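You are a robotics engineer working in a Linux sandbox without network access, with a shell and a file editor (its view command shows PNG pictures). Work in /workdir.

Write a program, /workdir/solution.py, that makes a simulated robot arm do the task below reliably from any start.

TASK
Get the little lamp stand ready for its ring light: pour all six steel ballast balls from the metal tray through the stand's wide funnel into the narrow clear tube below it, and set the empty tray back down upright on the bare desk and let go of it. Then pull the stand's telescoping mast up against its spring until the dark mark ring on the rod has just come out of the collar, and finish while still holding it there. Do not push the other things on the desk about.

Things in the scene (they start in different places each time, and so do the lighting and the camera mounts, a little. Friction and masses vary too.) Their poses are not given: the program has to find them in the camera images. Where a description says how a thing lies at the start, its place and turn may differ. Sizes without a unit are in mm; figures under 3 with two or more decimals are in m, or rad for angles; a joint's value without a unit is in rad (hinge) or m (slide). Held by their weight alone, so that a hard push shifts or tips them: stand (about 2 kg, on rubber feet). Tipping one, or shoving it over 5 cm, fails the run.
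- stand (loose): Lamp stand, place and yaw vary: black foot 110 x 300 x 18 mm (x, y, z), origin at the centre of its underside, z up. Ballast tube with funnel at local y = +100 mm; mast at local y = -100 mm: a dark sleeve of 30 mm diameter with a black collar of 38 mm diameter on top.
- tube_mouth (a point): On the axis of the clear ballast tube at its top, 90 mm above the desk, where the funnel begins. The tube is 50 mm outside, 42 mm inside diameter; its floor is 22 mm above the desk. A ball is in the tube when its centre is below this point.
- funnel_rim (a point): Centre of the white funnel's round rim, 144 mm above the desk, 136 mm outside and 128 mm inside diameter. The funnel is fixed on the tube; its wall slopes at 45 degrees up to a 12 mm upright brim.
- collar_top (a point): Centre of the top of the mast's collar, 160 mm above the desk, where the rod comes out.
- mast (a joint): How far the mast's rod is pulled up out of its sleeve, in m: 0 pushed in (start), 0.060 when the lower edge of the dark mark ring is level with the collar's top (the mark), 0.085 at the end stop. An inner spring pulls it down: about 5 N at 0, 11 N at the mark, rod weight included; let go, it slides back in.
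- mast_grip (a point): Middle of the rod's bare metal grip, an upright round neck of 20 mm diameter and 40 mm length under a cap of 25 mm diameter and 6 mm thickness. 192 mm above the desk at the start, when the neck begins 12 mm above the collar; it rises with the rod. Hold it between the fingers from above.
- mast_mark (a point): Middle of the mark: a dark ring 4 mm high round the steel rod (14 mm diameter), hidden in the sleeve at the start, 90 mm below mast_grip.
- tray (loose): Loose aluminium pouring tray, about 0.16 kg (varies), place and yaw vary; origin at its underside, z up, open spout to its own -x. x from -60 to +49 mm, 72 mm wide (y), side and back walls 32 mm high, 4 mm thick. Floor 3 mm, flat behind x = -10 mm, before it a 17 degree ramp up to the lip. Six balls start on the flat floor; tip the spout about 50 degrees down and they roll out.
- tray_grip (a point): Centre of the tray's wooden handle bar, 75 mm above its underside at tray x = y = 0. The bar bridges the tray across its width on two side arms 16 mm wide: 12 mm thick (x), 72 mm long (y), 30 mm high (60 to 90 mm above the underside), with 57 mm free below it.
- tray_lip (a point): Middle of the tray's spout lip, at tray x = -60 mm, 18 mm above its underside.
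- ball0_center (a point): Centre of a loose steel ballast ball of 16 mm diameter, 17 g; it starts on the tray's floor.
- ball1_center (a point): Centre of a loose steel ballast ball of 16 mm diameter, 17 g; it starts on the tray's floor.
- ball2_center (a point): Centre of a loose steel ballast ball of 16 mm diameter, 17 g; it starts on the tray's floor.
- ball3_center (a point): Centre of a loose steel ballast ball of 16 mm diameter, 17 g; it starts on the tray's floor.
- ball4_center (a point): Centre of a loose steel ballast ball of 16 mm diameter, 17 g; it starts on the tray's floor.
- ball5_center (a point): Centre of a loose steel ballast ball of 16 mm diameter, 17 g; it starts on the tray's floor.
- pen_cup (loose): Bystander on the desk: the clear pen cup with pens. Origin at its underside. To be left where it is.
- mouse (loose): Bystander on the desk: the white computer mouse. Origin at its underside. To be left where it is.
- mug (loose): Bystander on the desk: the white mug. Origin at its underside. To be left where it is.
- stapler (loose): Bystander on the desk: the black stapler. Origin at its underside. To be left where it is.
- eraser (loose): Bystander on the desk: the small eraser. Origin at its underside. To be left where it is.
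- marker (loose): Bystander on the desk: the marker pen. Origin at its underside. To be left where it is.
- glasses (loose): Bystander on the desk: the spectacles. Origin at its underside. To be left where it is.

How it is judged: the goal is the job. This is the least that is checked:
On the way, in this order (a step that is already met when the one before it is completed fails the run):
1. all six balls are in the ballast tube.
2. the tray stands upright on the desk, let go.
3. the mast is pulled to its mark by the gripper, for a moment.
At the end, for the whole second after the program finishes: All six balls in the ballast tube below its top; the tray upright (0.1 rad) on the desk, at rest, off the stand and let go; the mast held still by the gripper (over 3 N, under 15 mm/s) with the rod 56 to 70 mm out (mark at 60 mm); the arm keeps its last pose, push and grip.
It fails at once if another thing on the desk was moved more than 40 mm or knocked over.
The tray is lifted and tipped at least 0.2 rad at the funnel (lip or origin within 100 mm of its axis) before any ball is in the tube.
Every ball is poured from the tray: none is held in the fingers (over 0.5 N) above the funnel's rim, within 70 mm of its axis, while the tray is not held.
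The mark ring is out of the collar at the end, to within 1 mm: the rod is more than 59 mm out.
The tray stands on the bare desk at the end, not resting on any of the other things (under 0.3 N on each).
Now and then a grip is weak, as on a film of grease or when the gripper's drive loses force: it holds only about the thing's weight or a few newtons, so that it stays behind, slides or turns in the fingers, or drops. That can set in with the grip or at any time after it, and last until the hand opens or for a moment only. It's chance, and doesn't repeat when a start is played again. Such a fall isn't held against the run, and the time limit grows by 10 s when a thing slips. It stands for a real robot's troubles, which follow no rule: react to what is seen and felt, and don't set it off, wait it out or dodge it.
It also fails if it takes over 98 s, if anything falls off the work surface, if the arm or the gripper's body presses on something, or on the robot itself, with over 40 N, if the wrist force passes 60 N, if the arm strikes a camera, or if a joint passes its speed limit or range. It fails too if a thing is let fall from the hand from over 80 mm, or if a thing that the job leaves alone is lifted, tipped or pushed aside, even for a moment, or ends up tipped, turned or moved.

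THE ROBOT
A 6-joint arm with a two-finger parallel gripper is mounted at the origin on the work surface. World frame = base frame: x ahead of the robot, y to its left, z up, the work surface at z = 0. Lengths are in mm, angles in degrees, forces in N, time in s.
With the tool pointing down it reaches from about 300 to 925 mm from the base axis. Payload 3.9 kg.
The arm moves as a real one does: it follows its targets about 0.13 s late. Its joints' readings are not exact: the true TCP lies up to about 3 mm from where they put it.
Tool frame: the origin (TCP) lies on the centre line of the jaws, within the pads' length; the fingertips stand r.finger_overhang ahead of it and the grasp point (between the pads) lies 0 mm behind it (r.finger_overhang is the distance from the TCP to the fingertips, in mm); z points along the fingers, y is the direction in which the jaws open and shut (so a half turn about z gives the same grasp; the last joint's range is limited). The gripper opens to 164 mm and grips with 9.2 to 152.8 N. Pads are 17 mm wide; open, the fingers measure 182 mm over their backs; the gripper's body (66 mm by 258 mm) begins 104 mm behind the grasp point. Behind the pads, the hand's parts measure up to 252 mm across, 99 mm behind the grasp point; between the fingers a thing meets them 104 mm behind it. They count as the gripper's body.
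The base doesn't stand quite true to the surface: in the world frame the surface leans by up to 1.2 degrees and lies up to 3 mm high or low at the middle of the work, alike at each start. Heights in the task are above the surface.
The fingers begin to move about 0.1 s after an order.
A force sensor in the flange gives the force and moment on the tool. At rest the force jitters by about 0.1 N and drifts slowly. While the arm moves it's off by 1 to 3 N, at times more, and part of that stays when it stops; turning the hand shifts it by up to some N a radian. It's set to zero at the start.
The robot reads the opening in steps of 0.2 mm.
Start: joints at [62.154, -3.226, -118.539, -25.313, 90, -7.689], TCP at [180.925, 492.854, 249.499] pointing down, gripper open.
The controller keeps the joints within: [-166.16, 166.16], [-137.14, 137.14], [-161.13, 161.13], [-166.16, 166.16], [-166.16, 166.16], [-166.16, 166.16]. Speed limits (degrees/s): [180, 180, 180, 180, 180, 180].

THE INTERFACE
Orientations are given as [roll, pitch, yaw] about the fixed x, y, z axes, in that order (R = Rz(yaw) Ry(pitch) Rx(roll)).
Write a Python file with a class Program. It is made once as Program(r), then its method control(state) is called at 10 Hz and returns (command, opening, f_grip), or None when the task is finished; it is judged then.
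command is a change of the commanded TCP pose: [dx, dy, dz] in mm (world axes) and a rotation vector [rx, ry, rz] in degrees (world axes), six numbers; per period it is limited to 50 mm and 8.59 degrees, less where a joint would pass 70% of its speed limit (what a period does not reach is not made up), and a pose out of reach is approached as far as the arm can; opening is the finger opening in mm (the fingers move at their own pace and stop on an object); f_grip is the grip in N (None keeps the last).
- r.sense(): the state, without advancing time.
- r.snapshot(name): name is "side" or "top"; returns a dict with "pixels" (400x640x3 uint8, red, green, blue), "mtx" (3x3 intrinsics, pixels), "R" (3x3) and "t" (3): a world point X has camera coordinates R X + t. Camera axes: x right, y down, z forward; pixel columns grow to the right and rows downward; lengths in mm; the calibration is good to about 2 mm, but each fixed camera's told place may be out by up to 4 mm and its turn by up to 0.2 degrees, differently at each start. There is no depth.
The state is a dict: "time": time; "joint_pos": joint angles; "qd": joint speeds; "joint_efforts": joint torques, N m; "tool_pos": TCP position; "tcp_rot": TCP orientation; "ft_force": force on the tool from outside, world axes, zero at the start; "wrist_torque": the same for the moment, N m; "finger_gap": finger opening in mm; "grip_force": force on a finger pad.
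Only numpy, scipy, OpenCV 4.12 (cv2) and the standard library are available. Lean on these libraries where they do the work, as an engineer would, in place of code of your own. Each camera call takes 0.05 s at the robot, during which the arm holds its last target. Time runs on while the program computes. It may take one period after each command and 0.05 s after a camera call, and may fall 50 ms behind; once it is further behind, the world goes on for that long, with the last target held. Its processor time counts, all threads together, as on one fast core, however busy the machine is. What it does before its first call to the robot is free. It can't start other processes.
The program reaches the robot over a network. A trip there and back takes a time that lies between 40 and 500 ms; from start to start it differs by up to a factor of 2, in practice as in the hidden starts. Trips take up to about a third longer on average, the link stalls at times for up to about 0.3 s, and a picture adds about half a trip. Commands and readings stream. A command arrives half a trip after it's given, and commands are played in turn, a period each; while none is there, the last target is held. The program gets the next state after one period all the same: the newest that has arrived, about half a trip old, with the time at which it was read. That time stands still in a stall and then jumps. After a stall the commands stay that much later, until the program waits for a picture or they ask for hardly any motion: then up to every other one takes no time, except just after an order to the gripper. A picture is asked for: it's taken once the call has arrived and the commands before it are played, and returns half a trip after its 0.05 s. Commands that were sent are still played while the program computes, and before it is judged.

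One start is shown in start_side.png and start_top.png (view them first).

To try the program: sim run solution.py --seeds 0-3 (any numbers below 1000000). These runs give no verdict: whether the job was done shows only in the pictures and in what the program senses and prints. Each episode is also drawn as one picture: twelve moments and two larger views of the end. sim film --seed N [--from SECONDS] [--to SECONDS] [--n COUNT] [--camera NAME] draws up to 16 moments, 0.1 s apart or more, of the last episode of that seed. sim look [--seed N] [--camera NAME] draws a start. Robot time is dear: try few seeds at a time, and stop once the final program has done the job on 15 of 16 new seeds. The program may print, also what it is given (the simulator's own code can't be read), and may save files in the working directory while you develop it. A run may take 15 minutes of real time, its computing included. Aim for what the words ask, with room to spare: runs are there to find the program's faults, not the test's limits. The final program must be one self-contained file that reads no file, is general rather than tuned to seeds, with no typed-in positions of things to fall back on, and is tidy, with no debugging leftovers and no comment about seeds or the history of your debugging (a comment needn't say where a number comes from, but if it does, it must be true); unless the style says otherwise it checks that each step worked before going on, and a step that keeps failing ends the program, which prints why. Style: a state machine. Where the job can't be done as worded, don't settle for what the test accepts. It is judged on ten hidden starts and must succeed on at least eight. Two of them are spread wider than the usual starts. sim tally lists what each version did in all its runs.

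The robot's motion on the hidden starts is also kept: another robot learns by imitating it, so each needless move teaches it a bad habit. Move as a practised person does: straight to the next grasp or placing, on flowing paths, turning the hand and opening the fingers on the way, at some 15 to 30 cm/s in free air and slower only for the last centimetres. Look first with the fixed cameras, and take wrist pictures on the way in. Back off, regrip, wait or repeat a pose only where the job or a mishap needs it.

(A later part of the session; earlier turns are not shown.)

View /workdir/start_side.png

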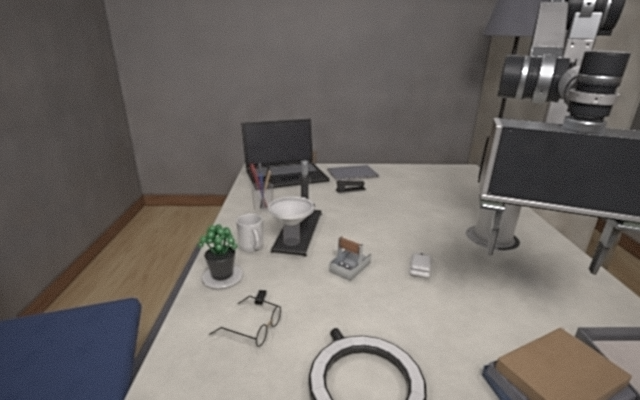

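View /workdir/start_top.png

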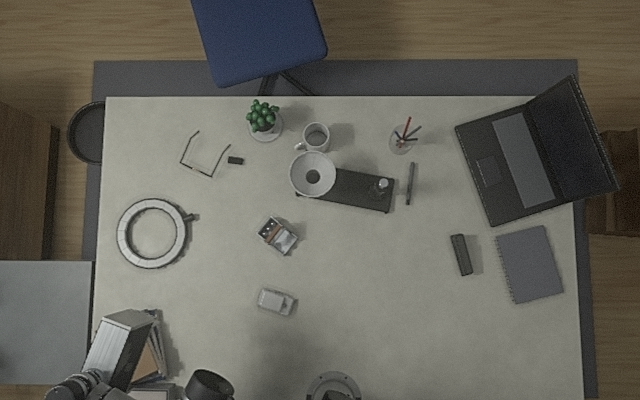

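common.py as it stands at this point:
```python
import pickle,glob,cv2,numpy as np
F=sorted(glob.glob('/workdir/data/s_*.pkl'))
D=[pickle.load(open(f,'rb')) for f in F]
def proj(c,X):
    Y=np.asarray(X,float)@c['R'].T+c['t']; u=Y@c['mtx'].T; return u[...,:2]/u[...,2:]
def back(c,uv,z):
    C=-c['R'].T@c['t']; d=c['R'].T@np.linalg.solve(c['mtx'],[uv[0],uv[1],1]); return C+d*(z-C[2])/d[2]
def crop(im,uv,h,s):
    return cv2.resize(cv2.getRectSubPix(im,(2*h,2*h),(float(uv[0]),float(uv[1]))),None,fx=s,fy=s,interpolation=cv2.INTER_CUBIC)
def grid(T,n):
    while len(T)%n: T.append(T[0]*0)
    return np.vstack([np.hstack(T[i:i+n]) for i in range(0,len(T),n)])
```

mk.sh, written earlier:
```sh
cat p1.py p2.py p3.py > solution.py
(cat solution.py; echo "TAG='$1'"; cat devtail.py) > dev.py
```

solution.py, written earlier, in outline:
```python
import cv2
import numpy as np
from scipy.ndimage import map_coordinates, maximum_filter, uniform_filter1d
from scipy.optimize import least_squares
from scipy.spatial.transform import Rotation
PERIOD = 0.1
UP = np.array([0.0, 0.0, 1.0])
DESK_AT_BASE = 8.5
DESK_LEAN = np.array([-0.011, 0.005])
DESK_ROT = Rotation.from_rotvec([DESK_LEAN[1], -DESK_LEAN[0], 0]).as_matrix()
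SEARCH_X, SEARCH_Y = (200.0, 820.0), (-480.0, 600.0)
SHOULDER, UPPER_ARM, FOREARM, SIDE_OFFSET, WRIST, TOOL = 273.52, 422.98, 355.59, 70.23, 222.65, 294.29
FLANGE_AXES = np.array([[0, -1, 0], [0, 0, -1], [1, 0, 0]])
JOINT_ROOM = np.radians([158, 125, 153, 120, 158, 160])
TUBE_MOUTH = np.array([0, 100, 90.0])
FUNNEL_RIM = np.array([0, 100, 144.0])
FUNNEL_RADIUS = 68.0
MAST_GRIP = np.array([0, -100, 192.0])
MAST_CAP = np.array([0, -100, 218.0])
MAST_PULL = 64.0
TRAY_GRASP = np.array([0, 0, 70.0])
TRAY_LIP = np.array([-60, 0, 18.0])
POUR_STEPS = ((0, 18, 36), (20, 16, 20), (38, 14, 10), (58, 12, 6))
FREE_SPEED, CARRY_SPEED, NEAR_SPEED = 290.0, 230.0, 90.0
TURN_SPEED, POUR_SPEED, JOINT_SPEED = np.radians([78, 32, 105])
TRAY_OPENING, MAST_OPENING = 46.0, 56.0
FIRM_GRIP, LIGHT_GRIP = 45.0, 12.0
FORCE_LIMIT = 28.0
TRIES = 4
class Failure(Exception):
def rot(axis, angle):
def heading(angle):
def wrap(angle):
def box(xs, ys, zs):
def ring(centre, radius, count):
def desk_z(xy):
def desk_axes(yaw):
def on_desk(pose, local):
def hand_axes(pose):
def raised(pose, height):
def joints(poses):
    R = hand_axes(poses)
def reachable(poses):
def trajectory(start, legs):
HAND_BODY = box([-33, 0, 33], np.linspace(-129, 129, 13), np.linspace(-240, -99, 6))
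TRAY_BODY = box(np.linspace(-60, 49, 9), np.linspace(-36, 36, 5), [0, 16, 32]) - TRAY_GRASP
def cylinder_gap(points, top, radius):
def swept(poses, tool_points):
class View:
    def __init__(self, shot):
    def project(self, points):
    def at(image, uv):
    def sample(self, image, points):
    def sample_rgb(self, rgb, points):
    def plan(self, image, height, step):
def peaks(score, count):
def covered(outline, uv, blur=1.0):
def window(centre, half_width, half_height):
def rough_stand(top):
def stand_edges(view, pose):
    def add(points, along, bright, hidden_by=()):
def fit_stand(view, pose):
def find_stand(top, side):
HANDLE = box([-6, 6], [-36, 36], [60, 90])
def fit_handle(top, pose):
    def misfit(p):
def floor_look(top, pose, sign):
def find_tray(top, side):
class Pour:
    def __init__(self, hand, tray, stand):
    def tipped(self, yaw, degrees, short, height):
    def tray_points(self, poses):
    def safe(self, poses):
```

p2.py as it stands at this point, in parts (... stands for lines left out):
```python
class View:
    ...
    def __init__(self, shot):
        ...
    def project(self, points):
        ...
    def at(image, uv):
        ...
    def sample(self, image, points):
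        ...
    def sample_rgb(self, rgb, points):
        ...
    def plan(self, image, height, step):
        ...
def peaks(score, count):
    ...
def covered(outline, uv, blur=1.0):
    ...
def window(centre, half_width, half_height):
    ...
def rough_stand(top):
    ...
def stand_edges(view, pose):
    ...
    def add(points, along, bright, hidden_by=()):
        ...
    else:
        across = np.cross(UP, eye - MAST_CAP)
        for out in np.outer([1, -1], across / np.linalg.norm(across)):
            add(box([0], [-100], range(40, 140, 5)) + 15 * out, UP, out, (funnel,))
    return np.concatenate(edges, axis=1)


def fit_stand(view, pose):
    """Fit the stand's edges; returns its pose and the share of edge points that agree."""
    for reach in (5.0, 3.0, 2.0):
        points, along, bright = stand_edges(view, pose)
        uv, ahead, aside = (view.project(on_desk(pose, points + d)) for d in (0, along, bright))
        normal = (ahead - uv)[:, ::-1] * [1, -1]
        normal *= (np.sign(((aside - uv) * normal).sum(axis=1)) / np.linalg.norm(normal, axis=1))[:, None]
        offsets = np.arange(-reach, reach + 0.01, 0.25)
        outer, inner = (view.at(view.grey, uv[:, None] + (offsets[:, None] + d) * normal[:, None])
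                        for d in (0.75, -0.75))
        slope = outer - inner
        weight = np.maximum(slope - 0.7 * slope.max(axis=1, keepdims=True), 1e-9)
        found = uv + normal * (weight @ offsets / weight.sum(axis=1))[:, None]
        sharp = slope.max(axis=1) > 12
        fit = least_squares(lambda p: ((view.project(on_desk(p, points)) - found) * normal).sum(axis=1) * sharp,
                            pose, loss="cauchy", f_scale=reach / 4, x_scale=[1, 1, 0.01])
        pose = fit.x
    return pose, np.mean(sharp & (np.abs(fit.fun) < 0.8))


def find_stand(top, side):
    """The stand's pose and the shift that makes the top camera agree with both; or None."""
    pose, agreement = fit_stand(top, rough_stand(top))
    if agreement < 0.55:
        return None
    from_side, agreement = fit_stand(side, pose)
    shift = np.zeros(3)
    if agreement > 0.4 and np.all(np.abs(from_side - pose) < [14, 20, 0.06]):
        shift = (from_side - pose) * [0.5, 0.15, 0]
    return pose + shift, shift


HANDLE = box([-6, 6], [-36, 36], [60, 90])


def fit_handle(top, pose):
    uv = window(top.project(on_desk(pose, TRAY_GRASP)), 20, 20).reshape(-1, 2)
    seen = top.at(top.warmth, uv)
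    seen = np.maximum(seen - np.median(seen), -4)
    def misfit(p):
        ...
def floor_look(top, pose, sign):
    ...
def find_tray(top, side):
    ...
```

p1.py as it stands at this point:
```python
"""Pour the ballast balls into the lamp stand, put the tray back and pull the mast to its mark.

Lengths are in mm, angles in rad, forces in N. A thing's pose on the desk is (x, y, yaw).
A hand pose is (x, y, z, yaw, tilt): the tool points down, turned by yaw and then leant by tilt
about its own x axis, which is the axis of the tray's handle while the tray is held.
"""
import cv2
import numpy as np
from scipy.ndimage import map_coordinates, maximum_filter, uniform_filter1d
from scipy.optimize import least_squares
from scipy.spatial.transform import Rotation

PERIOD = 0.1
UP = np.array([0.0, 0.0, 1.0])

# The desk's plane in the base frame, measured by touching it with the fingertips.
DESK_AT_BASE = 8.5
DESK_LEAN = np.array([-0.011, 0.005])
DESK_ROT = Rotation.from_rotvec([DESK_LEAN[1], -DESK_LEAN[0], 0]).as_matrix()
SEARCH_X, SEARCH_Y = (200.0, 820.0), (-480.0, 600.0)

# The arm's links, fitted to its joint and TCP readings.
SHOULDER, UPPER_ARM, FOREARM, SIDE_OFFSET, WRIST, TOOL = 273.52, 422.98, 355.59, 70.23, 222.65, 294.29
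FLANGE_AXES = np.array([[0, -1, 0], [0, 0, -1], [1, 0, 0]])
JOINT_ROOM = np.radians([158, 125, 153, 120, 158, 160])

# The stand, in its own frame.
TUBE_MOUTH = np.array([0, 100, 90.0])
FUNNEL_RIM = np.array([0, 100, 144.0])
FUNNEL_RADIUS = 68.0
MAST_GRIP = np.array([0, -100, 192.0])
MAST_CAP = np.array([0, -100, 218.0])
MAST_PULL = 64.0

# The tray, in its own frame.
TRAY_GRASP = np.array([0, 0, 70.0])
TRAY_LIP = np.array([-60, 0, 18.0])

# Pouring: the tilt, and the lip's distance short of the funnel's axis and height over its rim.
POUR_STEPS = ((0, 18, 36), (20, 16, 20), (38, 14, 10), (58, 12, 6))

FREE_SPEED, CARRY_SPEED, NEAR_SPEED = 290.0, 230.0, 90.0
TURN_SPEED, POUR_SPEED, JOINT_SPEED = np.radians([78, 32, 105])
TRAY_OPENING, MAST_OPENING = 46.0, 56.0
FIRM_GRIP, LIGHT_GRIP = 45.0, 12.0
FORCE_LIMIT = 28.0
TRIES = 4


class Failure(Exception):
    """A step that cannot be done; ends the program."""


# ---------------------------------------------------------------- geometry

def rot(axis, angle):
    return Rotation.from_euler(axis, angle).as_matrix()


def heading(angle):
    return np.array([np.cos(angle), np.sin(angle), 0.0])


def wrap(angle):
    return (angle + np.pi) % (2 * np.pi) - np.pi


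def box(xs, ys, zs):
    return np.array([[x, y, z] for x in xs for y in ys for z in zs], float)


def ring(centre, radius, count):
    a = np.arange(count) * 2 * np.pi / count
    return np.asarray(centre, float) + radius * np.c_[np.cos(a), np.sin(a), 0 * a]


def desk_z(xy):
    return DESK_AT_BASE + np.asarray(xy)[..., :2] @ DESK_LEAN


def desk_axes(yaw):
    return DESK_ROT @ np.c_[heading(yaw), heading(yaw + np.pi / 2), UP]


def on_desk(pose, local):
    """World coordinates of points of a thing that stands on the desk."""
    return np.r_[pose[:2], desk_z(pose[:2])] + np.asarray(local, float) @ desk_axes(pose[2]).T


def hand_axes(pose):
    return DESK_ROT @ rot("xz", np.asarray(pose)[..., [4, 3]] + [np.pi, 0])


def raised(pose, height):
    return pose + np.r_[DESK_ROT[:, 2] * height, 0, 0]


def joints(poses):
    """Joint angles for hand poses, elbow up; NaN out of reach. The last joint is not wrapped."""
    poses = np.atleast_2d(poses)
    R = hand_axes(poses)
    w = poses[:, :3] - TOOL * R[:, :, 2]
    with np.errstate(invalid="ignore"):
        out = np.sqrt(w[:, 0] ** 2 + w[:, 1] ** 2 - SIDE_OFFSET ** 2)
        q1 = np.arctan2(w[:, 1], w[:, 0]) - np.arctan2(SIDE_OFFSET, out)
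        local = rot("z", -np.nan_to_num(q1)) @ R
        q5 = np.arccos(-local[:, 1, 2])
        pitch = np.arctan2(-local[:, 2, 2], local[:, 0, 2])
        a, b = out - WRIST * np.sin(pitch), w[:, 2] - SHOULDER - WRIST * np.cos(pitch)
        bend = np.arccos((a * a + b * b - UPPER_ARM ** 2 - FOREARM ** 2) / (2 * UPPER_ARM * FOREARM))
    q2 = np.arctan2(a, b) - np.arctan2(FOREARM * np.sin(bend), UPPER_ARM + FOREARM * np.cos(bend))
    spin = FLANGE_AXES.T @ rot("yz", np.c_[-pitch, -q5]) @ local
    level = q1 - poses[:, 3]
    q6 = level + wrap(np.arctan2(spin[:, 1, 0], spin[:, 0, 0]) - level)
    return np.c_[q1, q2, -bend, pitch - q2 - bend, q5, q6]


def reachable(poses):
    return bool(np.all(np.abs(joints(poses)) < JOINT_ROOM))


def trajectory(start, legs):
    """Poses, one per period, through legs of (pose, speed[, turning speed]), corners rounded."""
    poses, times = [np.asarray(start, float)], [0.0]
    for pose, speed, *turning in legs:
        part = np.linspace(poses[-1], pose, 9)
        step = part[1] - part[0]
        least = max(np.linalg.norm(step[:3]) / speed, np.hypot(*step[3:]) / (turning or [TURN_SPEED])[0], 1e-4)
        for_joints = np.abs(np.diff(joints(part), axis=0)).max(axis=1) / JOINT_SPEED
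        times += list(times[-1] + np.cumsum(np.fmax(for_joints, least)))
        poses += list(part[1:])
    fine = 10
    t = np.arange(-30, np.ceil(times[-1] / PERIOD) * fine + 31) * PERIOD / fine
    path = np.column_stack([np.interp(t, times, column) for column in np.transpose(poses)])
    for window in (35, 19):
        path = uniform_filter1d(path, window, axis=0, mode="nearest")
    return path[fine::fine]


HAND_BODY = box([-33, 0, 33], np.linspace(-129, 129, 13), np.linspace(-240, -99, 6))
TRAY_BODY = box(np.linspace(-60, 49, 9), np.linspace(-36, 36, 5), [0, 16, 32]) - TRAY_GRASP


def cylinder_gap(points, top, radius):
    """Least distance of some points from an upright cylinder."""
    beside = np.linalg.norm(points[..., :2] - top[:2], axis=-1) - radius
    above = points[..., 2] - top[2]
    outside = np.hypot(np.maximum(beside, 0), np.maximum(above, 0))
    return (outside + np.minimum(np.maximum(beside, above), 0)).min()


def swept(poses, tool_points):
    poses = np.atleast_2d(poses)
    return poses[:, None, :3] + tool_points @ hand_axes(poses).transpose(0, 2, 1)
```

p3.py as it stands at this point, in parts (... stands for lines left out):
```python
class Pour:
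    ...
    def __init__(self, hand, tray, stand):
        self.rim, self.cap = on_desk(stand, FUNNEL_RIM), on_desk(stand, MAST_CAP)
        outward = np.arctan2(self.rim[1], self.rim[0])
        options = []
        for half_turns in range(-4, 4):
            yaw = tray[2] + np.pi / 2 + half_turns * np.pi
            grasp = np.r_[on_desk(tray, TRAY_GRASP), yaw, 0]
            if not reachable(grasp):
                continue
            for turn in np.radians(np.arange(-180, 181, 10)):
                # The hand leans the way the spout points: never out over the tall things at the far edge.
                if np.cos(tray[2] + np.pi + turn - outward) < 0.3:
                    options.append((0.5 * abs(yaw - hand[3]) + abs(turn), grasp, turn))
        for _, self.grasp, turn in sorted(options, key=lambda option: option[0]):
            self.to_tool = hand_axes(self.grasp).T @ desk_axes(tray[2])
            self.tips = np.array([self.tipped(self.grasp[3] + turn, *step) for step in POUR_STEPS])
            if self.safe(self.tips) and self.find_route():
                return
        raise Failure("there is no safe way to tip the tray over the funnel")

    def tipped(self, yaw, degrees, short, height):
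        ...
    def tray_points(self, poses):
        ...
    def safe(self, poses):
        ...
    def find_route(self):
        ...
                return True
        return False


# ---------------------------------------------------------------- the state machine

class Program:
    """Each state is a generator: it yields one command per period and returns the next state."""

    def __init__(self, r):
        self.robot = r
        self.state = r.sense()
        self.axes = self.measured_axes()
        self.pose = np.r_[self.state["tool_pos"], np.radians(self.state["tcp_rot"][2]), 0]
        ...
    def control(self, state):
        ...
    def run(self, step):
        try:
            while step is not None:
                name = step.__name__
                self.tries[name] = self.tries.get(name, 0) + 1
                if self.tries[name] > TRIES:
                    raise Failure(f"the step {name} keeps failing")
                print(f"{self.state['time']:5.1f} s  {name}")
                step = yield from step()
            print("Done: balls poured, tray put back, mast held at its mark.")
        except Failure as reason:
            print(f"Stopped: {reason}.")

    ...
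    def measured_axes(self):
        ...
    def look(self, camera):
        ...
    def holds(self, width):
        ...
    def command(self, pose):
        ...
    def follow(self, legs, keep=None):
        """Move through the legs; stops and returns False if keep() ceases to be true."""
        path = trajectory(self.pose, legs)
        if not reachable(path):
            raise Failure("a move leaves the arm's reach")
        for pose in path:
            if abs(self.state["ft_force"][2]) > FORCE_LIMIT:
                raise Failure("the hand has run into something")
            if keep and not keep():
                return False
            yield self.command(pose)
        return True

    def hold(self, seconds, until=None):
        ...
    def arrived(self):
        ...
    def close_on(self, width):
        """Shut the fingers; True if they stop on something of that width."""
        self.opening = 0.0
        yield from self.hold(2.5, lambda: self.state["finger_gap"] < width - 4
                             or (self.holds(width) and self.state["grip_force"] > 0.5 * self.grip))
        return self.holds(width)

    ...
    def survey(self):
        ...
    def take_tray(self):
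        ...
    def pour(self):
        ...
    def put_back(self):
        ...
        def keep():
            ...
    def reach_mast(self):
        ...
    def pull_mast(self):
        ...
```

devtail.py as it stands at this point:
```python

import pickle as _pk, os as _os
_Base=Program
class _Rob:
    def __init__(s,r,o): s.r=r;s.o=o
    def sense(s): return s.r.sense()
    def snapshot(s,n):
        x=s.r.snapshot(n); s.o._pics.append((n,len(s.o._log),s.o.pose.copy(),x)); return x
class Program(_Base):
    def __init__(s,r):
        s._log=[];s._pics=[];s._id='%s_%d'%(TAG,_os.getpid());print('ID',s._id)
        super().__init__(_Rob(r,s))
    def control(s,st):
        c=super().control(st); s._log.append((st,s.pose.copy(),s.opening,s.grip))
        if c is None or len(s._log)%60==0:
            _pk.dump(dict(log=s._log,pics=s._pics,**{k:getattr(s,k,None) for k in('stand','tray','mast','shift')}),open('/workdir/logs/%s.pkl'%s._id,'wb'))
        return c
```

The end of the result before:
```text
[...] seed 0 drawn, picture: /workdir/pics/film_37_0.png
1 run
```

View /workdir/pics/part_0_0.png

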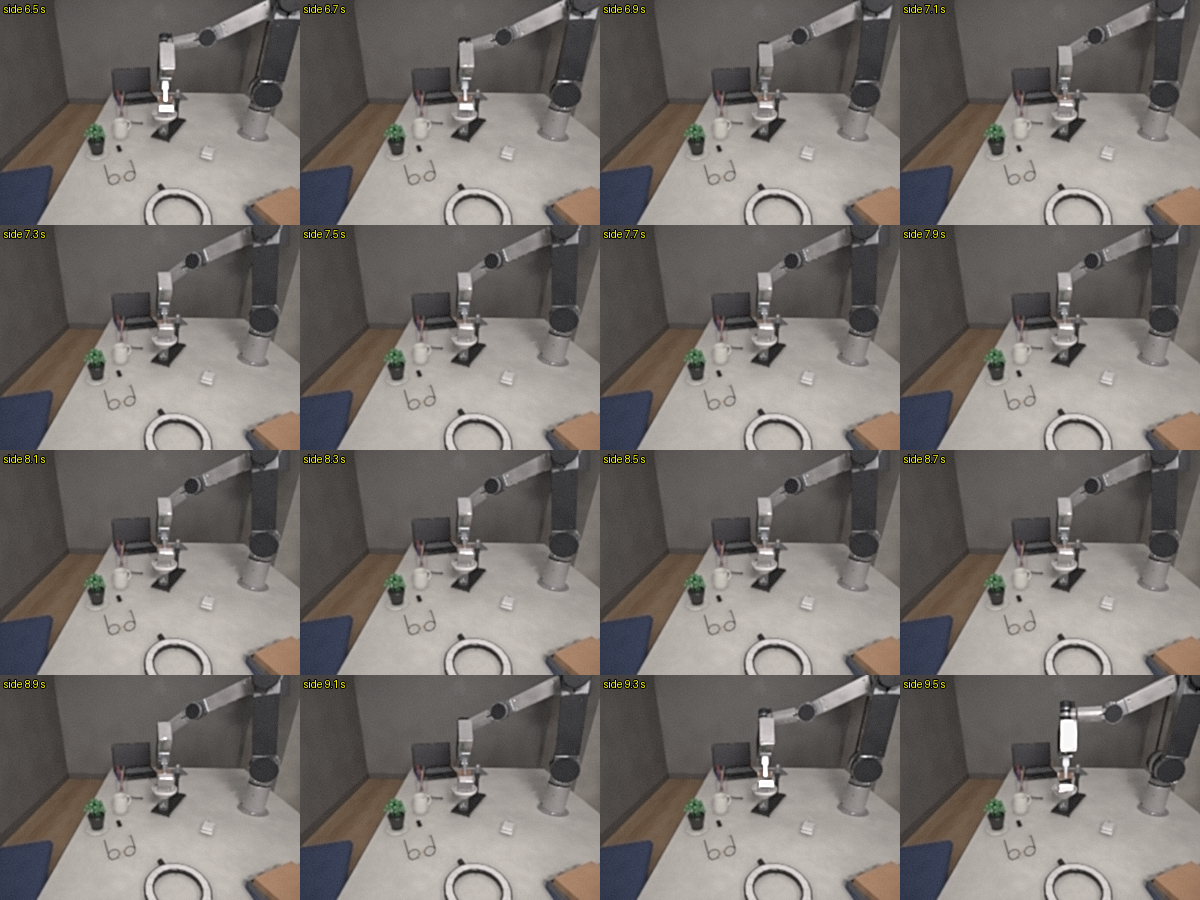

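```bash
cd /workdir; cat > z.py <<'E'
from common import *
import sys
from solution import *
T=[]
for n in sys.argv[1:]:
    L=pickle.load(open(f'logs/{n}.pkl','rb'))
    for k,(c,i,p,x) in enumerate(L['pics'][4:6]):
        P=swept(p,np.array([[0,0,-150.]]))[0,0]; uv=proj(x,P); h=76;s=6
        im=crop((255*(x['pixels'][...,::-1]/255.)**.7).astype(np.uint8),uv,h,s)
        B=swept(p,box([-33,33],[-129,129],[-104,-230]))[0]
        q=np.round((proj(x,B)-uv+h)*s-.5).astype(int)
        for a in q: cv2.drawMarker(im,tuple(a),(0,255,0),0,14)
        B=swept(p,box([-8.5,8.5],[-37,-28,28,37],[11]))[0]
        for a in np.round((proj(x,B)-uv+h)*s-.5).astype(int): cv2.drawMarker(im,tuple(a),(0,0,255),0,5)
        T.append(im)
cv2.imwrite('pics/z.png',grid(T,2))
E
python3 z.py a_9347 a_9345
```

View /workdir/pics/z.png

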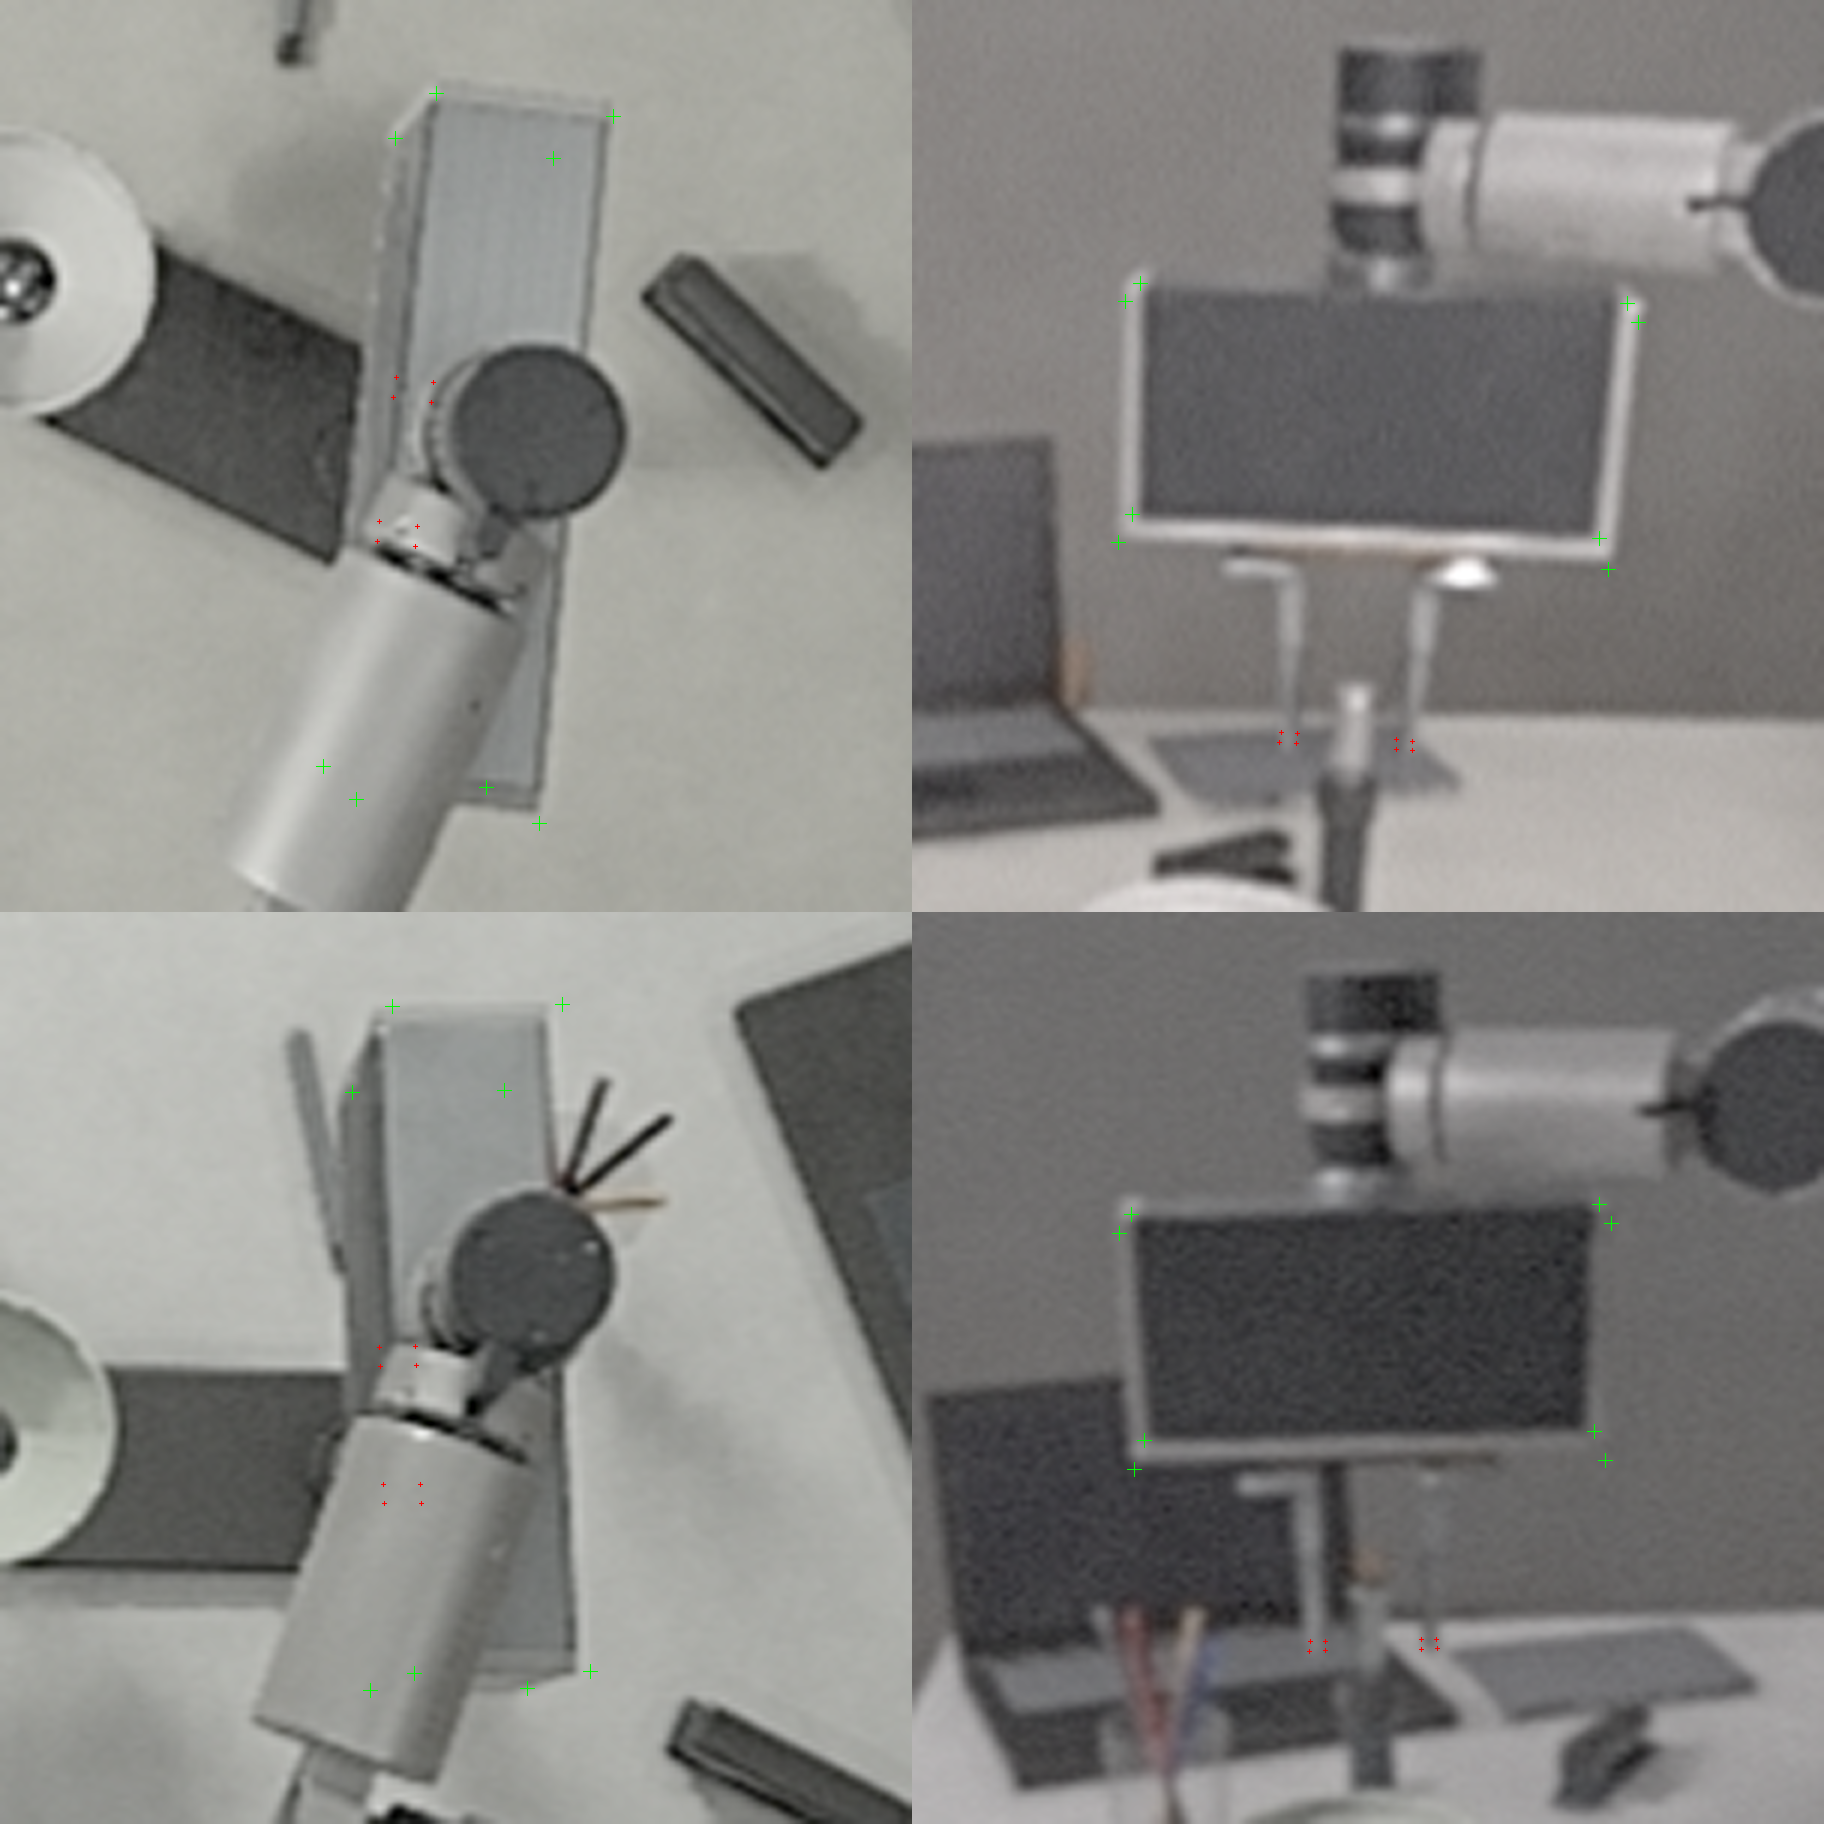

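```bash
cd /workdir; python3 - <<'E'
s=open('p2.py').read()
a=s.index("def fit_stand(view, pose):"); b=s.index("def find_stand")
s=s[:a]+'''def fit_edges(view, edges, place, guess, scale=1.0):
    """Fit the parameters with which place() puts model edges onto the picture's dark-to-bright edges.

    Returns them and the share of the edge points that agree.
    """
    points, along, bright = edges
    for reach in (5.0, 3.0, 2.0):
        uv, ahead, aside = (view.project(place(guess, points + d)) for d in (0, along, bright))
        normal = (ahead - uv)[:, ::-1] * [1, -1]
        normal *= (np.sign(((aside - uv) * normal).sum(axis=1)) / np.linalg.norm(normal, axis=1))[:, None]
        offsets = np.arange(-reach, reach + 0.01, 0.25)
        outer, inner = (view.at(view.grey, uv[:, None] + (offsets[:, None] + d) * normal[:, None])
                        for d in (0.75, -0.75))
        slope = outer - inner
        weight = np.maximum(slope - 0.7 * slope.max(axis=1, keepdims=True), 1e-9)
        found = uv + normal * (weight @ offsets / weight.sum(axis=1))[:, None]
        sharp = slope.max(axis=1) > 10
        fit = least_squares(lambda p: ((view.project(place(p, points)) - found) * normal).sum(axis=1) * sharp,
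                            guess, loss="cauchy", f_scale=reach / 4, x_scale=scale)
        guess = fit.x
    return guess, np.mean(sharp & (np.abs(fit.fun) < 0.8))


def fit_stand(view, pose):
    return fit_edges(view, stand_edges(view, pose), on_desk, pose, [1, 1, 0.01])


'''+s[b:]
open('p2.py','w').write(s)
E
sh mk.sh a; cat > t3.py <<'E'
from common import *
import sys
from solution import *
np.set_printoptions(precision=2,suppress=True,linewidth=200)
for n in sys.argv[1:]:
    L=pickle.load(open(f'logs/{n}.pkl','rb'))
    (c,i,p,xt),(c,i,p,xs)=L['pics'][4:6]
    top,side=View(xt),View(xs); tcp=L['log'][i+1][0]['tool_pos']; R=hand_axes(p)
    face=33*np.sign((side.eye-tcp)@R[:,0])
    E=[]
    for sg in(1,-1):
        for z in range(-215,-125,5): E.append([[face,sg*120,z],[0,0,1],[0,sg,0]])
    for y in range(-100,101,10): E.append([[face,y,-117],[0,1,0],[0,0,1]]);E.append([[face,y,-232],[0,1,0],[0,0,-1]])
    E=np.array(E,float).transpose(1,0,2)
    f,q=fit_edges(side,E,lambda a,P:tcp+(P*[1,1+a[2]/120,1]+[0,a[0],a[1]]+np.outer(P[:,2]<-225,[0,0,a[3]]))@R.T,np.zeros(4)); print('panel',f,q)
    E=np.array([[[0,y,-355],[0,1,0],[0,0,-1]] for y in range(-15,16,3)],float).transpose(1,0,2)
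    g,q=fit_edges(side,E,lambda a,P:tcp+(P+[-face/33*29,0,a[0]+f[1]])@R.T,np.zeros(1)); print('top of cap',g,q)
    out=ring([0,0,0],1,32);E=np.stack([out*29+[0,0,-355+g[0]],np.cross(UP,out),out])
    g,q=fit_edges(top,E,lambda a,P:tcp+[a[0],a[1],0]+(P*[1+a[2]/29,1+a[2]/29,1])@R.T,np.zeros(3));print('disc',g,q, 'side shift world',R[:,1]*f[0])
    t0,s0=View(L['pics'][0][3]),View(L['pics'][1][3]); a,_=fit_stand(t0,rough_stand(t0)); b,_=fit_stand(s0,a)
    print('cap top-tcp',on_desk(a,MAST_CAP)-tcp,'side',on_desk(b,MAST_CAP)-tcp)
E
python3 t3.py a_9347 a_9345
```

```text
panel [ 0.21 -1.34 -0.5  -3.54] 0.9230769230769231
top of cap [6.51] 1.0
disc [ 4.2   1.2  -0.61] 0.9375 side shift world [-0.21  0.03  0.  ]
cap top-tcp [ 0.97 -0.59 25.48] side [-0.99  0.83 25.51]
panel [-1.33 -2.3  -0.54 -3.52] 0.9871794871794872
top of cap [7.21] 1.0
disc [-2.16  6.11 -0.61] 0.71875 side shift world [ 1.33 -0.01 -0.01]
cap top-tcp [-0.51  0.43 25.42] side [ 2.79 -5.89 25.36]
```

```bash
cd /workdir; python3 - <<'E'
s=open('p2.py').read()
a=s.index("def find_stand"); b=s.index("HANDLE = box")
s=s[:a]+'''class Stand:
    """The stand as both cameras see it; found is False if the top camera does not."""

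    def __init__(self, top, side):
        self.from_top, agreement = fit_stand(top, rough_stand(top))
        self.found = agreement > 0.55
        self.from_side, agreement = fit_stand(side, self.from_top)
        if agreement < 0.35 or np.any(np.abs(self.from_side - self.from_top) > [14, 22, 0.06]):
            self.from_side = None
        # Both cameras are a little off; across its line of sight the side one is as good as the top one.
        self.shift = np.zeros(3) if self.from_side is None else (self.from_side - self.from_top) * [0.5, 0.15, 0]
        self.pose = self.from_top + self.shift
        self.rim, self.cap = on_desk(self.pose, FUNNEL_RIM), on_desk(self.pose, MAST_CAP)

    def off_centre(self, top, side, tcp, axes):
        """The level step from the hand to the mast, both seen by the same camera so that its error cancels."""
        step = (self.cap - tcp) @ axes
        out = ring([0, 0, 0], 1, 32)
        wrist_cap = np.stack([28.4 * out - 348.2 * UP, np.cross(UP, out), out])
        seen, agreement = fit_edges(top, wrist_cap, lambda d, p: tcp + (p + np.r_[d, 0]) @ axes.T, np.zeros(2))
        if agreement > 0.5:
            step[:2] = ((on_desk(self.from_top, MAST_CAP) - tcp) @ axes)[:2] - seen
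        face = 33 * np.sign((side.eye - tcp) @ axes[:, 0])
        panel = np.array([[[face, sign * 119.5, z], UP, [0, sign, 0]]
                          for sign in (1, -1) for z in range(-220, -130, 5)]).transpose(1, 0, 2)
        seen, agreement = fit_edges(side, panel, lambda d, p: tcp + (p + np.r_[0, d, 0]) @ axes.T, np.zeros(1))
        if agreement > 0.5 and self.from_side is not None:
            step[1] += 0.7 * ((on_desk(self.from_side, MAST_CAP) - tcp) @ axes[:, 1] - seen[0] - step[1])
        return axes[:, :2] @ np.clip(step[:2], -12, 12)


'''+s[b:]
open('p2.py','w').write(s)
s=open('p1.py').read()
s=s.replace("    return path[fine::fine]\n","    path = path[::fine]\n    return path[1:][np.abs(np.diff(path, axis=0)) @ [1, 1, 1, 200, 200] > 1e-6]\n")
s=s.replace("TRAY_BODY =","FINGERS = box([-9, 9], [-37, 0, 37], [11, -20, -50, -80])\nTRAY_BODY =")
s=s.replace("MAST_GRIP = np.array([0, -100, 192.0])\n","").replace("MAST_PULL = 64.0","MAST_GRASP = np.array([0, -100, 216.0])  # shallow: a cap that slides leaves the fingers, which is felt\nMAST_PULL = 64.5")
s=s.replace("((0, 18, 36), (20, 16, 20)","((0, 22, 46), (20, 17, 24)")
open('p1.py','w').write(s)
E
cat > p3.py <<'E'

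# ---------------------------------------------------------------- planning

def way_up(low, high, load, stand):
    """The roundest way from a pose at the desk to a high one on which hand and load miss the stand."""
    points = np.vstack([HAND_BODY, load])
    room = cylinder_gap(swept(low, load), stand.rim, FUNNEL_RADIUS)
    away = np.r_[low[:2] - stand.rim[:2], 0, 0, 0]
    aside = max(16 - room, 0) * away / np.linalg.norm(away)
    climb = high[2] - low[2]
    for upright, share in ((75, 0.5), (85, 0.3), (110, 0.15), (climb, 0), (climb + 25, 0)):
        crest = low + aside + share * (high - low)
        crest[2] = low[2] + max(climb, upright)
        route = [raised(low, upright) + aside, crest, high]
        path = trajectory(low, [(pose, FREE_SPEED) for pose in route])
        moving = swept(path, points)
        if (reachable(path) and cylinder_gap(moving, stand.cap, 19) > 20
                and cylinder_gap(moving, stand.rim, FUNNEL_RADIUS) > min(14, room - 1)):
            return route
    return None


class Pour:
    """How the tray is grasped, which way it is tipped, and the ways there and back."""

    def __init__(self, hand, tray, place, stand):
        self.stand = stand
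        outward = np.arctan2(stand.rim[1], stand.rim[0])
        options = []
        for half_turns in range(-4, 4):
            grasp = np.r_[on_desk(tray, TRAY_GRASP), tray[2] + np.pi / 2 + half_turns * np.pi, 0]
            rest = np.r_[on_desk(place, TRAY_GRASP), grasp[3] + wrap(place[2] - tray[2]), 0]
            if not reachable([grasp, rest]):
                continue
            for turn in np.radians(np.arange(-180, 181, 10)):
                # The hand leans the way the spout points: never out over the tall things at the far edge.
                if np.cos(tray[2] + np.pi + turn - outward) < 0.3:
                    options.append((0.5 * abs(grasp[3] - hand[3]) + abs(turn), grasp, rest, turn))
        for _, self.grasp, self.rest, turn in sorted(options, key=lambda option: option[0]):
            self.to_tool = hand_axes(self.grasp).T @ desk_axes(tray[2])
            load = TRAY_BODY @ self.to_tool.T
            self.tips = np.array([self.tipped(self.grasp[3] + turn, *step) for step in POUR_STEPS])
            if reachable(self.tips) and cylinder_gap(swept(self.tips, np.vstack([HAND_BODY, load])), stand.cap, 19) > 30:
                self.approach = way_up(self.grasp, hand, FINGERS, stand)
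                self.there, self.back = (way_up(low, self.tips[0], load, stand) for low in (self.grasp, self.rest))
                if self.approach and self.there and self.back:
                    return
        raise Failure("there is no safe way to tip the tray over the funnel")

    def tipped(self, yaw, degrees, short, height):
        lean = np.sign(-self.to_tool[1, 0])
        lip = self.stand.rim - short * heading(yaw - lean * np.pi / 2) + height * UP
        pose = np.r_[0, 0, 0, yaw, lean * np.radians(degrees)]
        pose[:3] = lip - hand_axes(pose) @ self.to_tool @ (TRAY_LIP - TRAY_GRASP)
        return pose


# ---------------------------------------------------------------- the state machine

class Program:
    """Each state is a generator: it yields one command per period and returns the next state."""

    def __init__(self, r):
        self.robot = r
        self.state = r.sense()
        self.axes = Rotation.from_euler("xyz", self.state["tcp_rot"], degrees=True).as_matrix()
        self.pose = np.r_[self.state["tool_pos"], np.radians(self.state["tcp_rot"][2]), 0]
        self.lookout = self.pose.copy()
        self.opening, self.grip = self.state["finger_gap"], FIRM_GRIP
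        self.place = None
        self.tries = {}
        self.machine = self.run(self.survey)

    def control(self, state):
        self.state = state
        return next(self.machine, None)

    def run(self, step):
        try:
            while step is not None:
                name = step.__name__
                self.tries[name] = self.tries.get(name, 0) + 1
                if self.tries[name] > TRIES:
                    raise Failure(f"the step {name} keeps failing")
                self.say(name)
                step = yield from step()
            self.say("done: balls poured, tray put back, mast held at its mark")
        except Failure as reason:
            self.say(f"stopped: {reason}")

    def say(self, text):
        print(f"{self.state['time']:5.1f} s  {text}")

    # ---- sensing and moving

    def look(self, camera):
        view = View(self.robot.snapshot(camera))
        self.state = self.robot.sense()
        return view

    def holds(self, width):
        return abs(self.state["finger_gap"] - width) < 3.5

    def arrived(self):
        return np.linalg.norm(self.state["tool_pos"] - self.pose[:3]) < 2.5

    def command(self, pose):
        axes = hand_axes(pose)
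        turn = Rotation.from_matrix(axes @ self.axes.T).as_rotvec(degrees=True)
        move = np.r_[pose[:3] - self.pose[:3], turn]
        self.pose, self.axes = np.array(pose), axes
        return move, self.opening, self.grip

    def follow(self, legs, keep=None):
        """Move through the legs; stops and returns False if keep() ceases to be true."""
        path = trajectory(self.pose, legs)
        if len(path) and not reachable(path):
            raise Failure("a move leaves the arm's reach")
        for pose in path:
            if abs(self.state["ft_force"][2]) > FORCE_LIMIT:
                raise Failure("the hand has run into something")
            if keep and not keep():
                return False
            yield self.command(pose)
        return True

    def hold(self, seconds, until=None):
        """Keep the pose for some seconds; returns True as soon as until() is true."""
        for _ in range(round(seconds / PERIOD)):
            if until and until():
                return True
            yield self.command(self.pose)
        return False

    def close_on(self, width):
        """Shut the fingers; True if they stop on something of that width."""
        self.opening, self.grip = 0.0, FIRM_GRIP
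        yield from self.hold(2.0, lambda: self.state["finger_gap"] < width - 4
                             or (self.holds(width) and self.state["grip_force"] > 0.5 * self.grip))
        return self.holds(width)

    def let_go(self):
        self.opening = MAST_OPENING
        yield from self.hold(2.0, lambda: self.state["finger_gap"] > 14 and self.state["grip_force"] < 0.5)

    # ---- states

    def survey(self):
        top, side = self.look("top"), self.look("side")
        self.stand, tray = Stand(top, side), find_tray(top, side)
        if not self.stand.found or tray is None:
            self.say("the upright tray is not to be seen" if self.stand.found else "the stand is not to be seen")
            yield self.command(self.pose)
            return self.survey
        self.side_eye = side.eye
        self.tray = tray + self.stand.shift
        if self.place is None:
            self.place = self.tray
        return self.take_tray

    def take_tray(self):
        self.plan = plan = Pour(self.pose, self.tray, self.place, self.stand)
        self.opening = TRAY_OPENING
        yield from self.follow([(pose, FREE_SPEED) for pose in plan.approach[-2::-1]]
                               + [(raised(plan.grasp, 25), 200), (plan.grasp, NEAR_SPEED)])
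        return self.carry if (yield from self.close_on(12)) else self.step_back

    def carry(self):
        legs = [(raised(self.plan.grasp, 15), NEAR_SPEED)] + [(pose, CARRY_SPEED) for pose in self.plan.there]
        if not (yield from self.follow(legs, lambda: self.holds(12))):
            return self.step_back
        self.look("side")
        return self.tip

    def tip(self):
        tips = self.plan.tips
        legs = [(tips[1], CARRY_SPEED, 1.5 * POUR_SPEED)] + [(pose, CARRY_SPEED, POUR_SPEED) for pose in tips[2:]]
        if not (yield from self.follow(legs, lambda: self.holds(12))):
            return self.step_back
        yield from self.hold(0.5)
        return self.put_back

    def put_back(self):
        plan = self.plan
        legs = [(pose, FREE_SPEED) for pose in [*plan.tips[-2:0:-1], *plan.back[::-1]]]
        legs += [(raised(plan.rest, 22), 200), (raised(plan.rest, 3), NEAR_SPEED), (raised(plan.rest, -0.5), 25)]

        def keep():
            if self.pose[2] < plan.rest[2] + 60:
                self.grip = LIGHT_GRIP
            return self.holds(12)

        if not (yield from self.follow(legs, keep)):
            return self.step_back
        yield from self.hold(1.5, lambda: self.arrived() or self.state["ft_force"][2] > 3)
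        yield from self.let_go()
        return self.reach_mast

    def step_back(self):
        self.say("the grip is lost")
        yield from self.let_go()
        up = np.r_[self.pose[:2], max(self.pose[2] + 40, 270), self.pose[3], 0]
        yield from self.follow([(raised(self.pose, 40), 200), (up, FREE_SPEED), (self.lookout, FREE_SPEED)])
        yield from self.hold(1.5, self.arrived)
        return self.survey

    def reach_mast(self):
        grasp = on_desk(self.stand.pose, MAST_GRASP)
        sight = grasp - self.side_eye
        yaws = np.arctan2(sight[1], sight[0]) + np.pi * np.arange(-2, 4)
        self.mast = min((pose for pose in (np.r_[grasp, yaw, 0] for yaw in yaws) if reachable(pose)),
                        key=lambda pose: abs(pose[3] - self.pose[3]))
        route = way_up(self.pose, raised(self.mast, 42), FINGERS, self.stand)
        if route is None:
            raise Failure("there is no safe way to the mast")
        yield from self.follow([(pose, FREE_SPEED) for pose in route] + [(self.mast, NEAR_SPEED)])
        yield from self.hold(1.5, self.arrived)
        return self.aim

    def aim(self):
        top, side = self.look("top"), self.look("side")
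        step = self.stand.off_centre(top, side, self.state["tool_pos"], self.axes)
        self.mast[:3] += step
        print(step)
        for pose in np.linspace(self.pose, self.mast, 4)[1:]:
            yield self.command(pose)
        return self.pull_mast

    def pull_mast(self):
        yield from self.close_on(24)
        yield from self.follow([(raised(self.mast, MAST_PULL), 70)])
        yield from self.hold(1.0)
        self.look("side")
        return None
E
sed -i "s/for k in('stand','tray','mast','shift')})/for k in('tray','mast')},stand=s.stand.pose,standtop=s.stand.from_top,to_tool=s.plan.to_tool if hasattr(s,'plan') else None)/" devtail.py; sh mk.sh b; sim run dev.py --seeds 2-9
```

```text
seed 2: ran (20.0 s, 0.09 s of it while the program computed)
  peaks (forces smoothed over 0.04 s; joint_speed as a share of its limit): {'wrist_N': 12.3, 'joint_speed': 0.58}
  printed:
    ID b_12902
      0.0 s  survey
      0.3 s  take_tray
      3.4 s  carry
      6.0 s  tip
      8.7 s  put_back
     12.1 s  reach_mast
     14.9 s  aim
    [-5.74334445 -0.79231938  0.05921807]
     15.5 s  pull_mast
     18.7 s  done: balls poured, tray put back, mast held at its mark
seed 3: ran (19.86 s, 0.1 s of it while the program computed)
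  peaks (forces smoothed over 0.04 s; joint_speed as a share of its limit): {'wrist_N': 12.37, 'joint_speed': 0.44}
  printed:
    ID b_12904
      0.0 s  survey
      0.3 s  take_tray
      3.6 s  carry
      5.8 s  tip
      8.5 s  put_back
     11.6 s  reach_mast
     14.6 s  aim
    [-1.16995712  1.65343995  0.02113776]
     15.3 s  pull_mast
     18.5 s  done: balls poured, tray put back, mast held at its mark
seed 4: ran (21.45 s, 0.11 s of it while the program computed)
  peaks (forces smoothed over 0.04 s; joint_speed as a share of its limit): {'wrist_N': 12.32, 'joint_speed': 0.46}
  printed:
    ID b_12907
      0.0 s  survey
      0.3 s  take_tray
      3.8 s  carry
      6.8 s  tip
      9.5 s  put_back
     13.1 s  reach_mast
     16.2 s  aim
    [-0.13590501 -0.84395267 -0.00272494]
     16.9 s  pull_mast
     20.1 s  done: balls poured, tray put back, mast held at its mark
seed 5: ran (19.88 s, 0.1 s of it while the program computed)
  peaks (forces smoothed over 0.04 s; joint_speed as a share of its limit): {'wrist_N': 11.93, 'joint_speed': 0.47}
  printed:
    ID b_12909
      0.0 s  survey
      0.3 s  take_tray
      3.1 s  carry
      5.6 s  tip
      8.3 s  put_back
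     11.7 s  reach_mast
     14.7 s  aim
    [ 2.12645921 -0.32664563 -0.0250255 ]
     15.4 s  pull_mast
     18.5 s  done: balls poured, tray put back, mast held at its mark
seed 6: ran (19.97 s, 0.11 s of it while the program computed)
  peaks (forces smoothed over 0.04 s; joint_speed as a share of its limit): {'wrist_N': 12.1, 'joint_speed': 0.58}
  printed:
    ID b_13842
      0.0 s  survey
      0.3 s  take_tray
      3.8 s  carry
      6.1 s  tip
      8.8 s  put_back
     12.2 s  reach_mast
     14.8 s  aim
    [ 1.13065719  0.63194091 -0.00927798]
     15.4 s  pull_mast
     18.6 s  done: balls poured, tray put back, mast held at its mark
seed 7: ran (22.21 s, 0.1 s of it while the program computed)
  peaks (forces smoothed over 0.04 s; joint_speed as a share of its limit): {'wrist_N': 12.41, 'joint_speed': 0.58}
  printed:
    ID b_13943
      0.0 s  survey
      0.3 s  take_tray
      3.8 s  carry
      6.8 s  tip
      9.5 s  put_back
     13.6 s  reach_mast
     16.9 s  aim
    [ 0.05028137 -0.34709659 -0.00228869]
     17.7 s  pull_mast
     20.9 s  done: balls poured, tray put back, mast held at its mark
seed 8: ran (20.78 s, 0.1 s of it while the program computed)
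  peaks (forces smoothed over 0.04 s; joint_speed as a share of its limit): {'wrist_N': 12.5, 'joint_speed': 0.43}
  printed:
    ID b_13996
      0.0 s  survey
      0.3 s  take_tray
      3.4 s  carry
      6.3 s  tip
      9.0 s  put_back
     12.6 s  reach_mast
     15.7 s  aim
    [0.31642722 4.00705108 0.01655536]
     16.3 s  pull_mast
     19.5 s  done: balls poured, tray put back, mast held at its mark
seed 9: ran (21.65 s, 0.08 s of it while the program computed)
  peaks (forces smoothed over 0.04 s; joint_speed as a share of its limit): {'wrist_N': 12.23, 'joint_speed': 0.46}
  printed:
    ID b_14000
      0.0 s  survey
      0.3 s  take_tray
      3.8 s  carry
      6.8 s  tip
      9.5 s  put_back
     13.3 s  reach_mast
     16.5 s  aim
    [-5.72635149 -1.76021576  0.05419142]
     17.1 s  pull_mast
     20.3 s  done: balls poured, tray put back, mast held at its mark
seed 2 drawn, picture: /workdir/pics/film_45_2.png
seed 3 drawn, picture: /workdir/pics/film_45_3.png
seed 4 drawn, picture: /workdir/pics/film_45_4.png
seed 5 drawn, picture: /workdir/pics/film_45_5.png
seed 6 drawn, picture: /workdir/pics/film_45_6.png
seed 7 drawn, picture: /workdir/pics/film_45_7.png
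seed 8 drawn, picture: /workdir/pics/film_45_8.png
seed 9 drawn, picture: /workdir/pics/film_45_9.png
8 run
```

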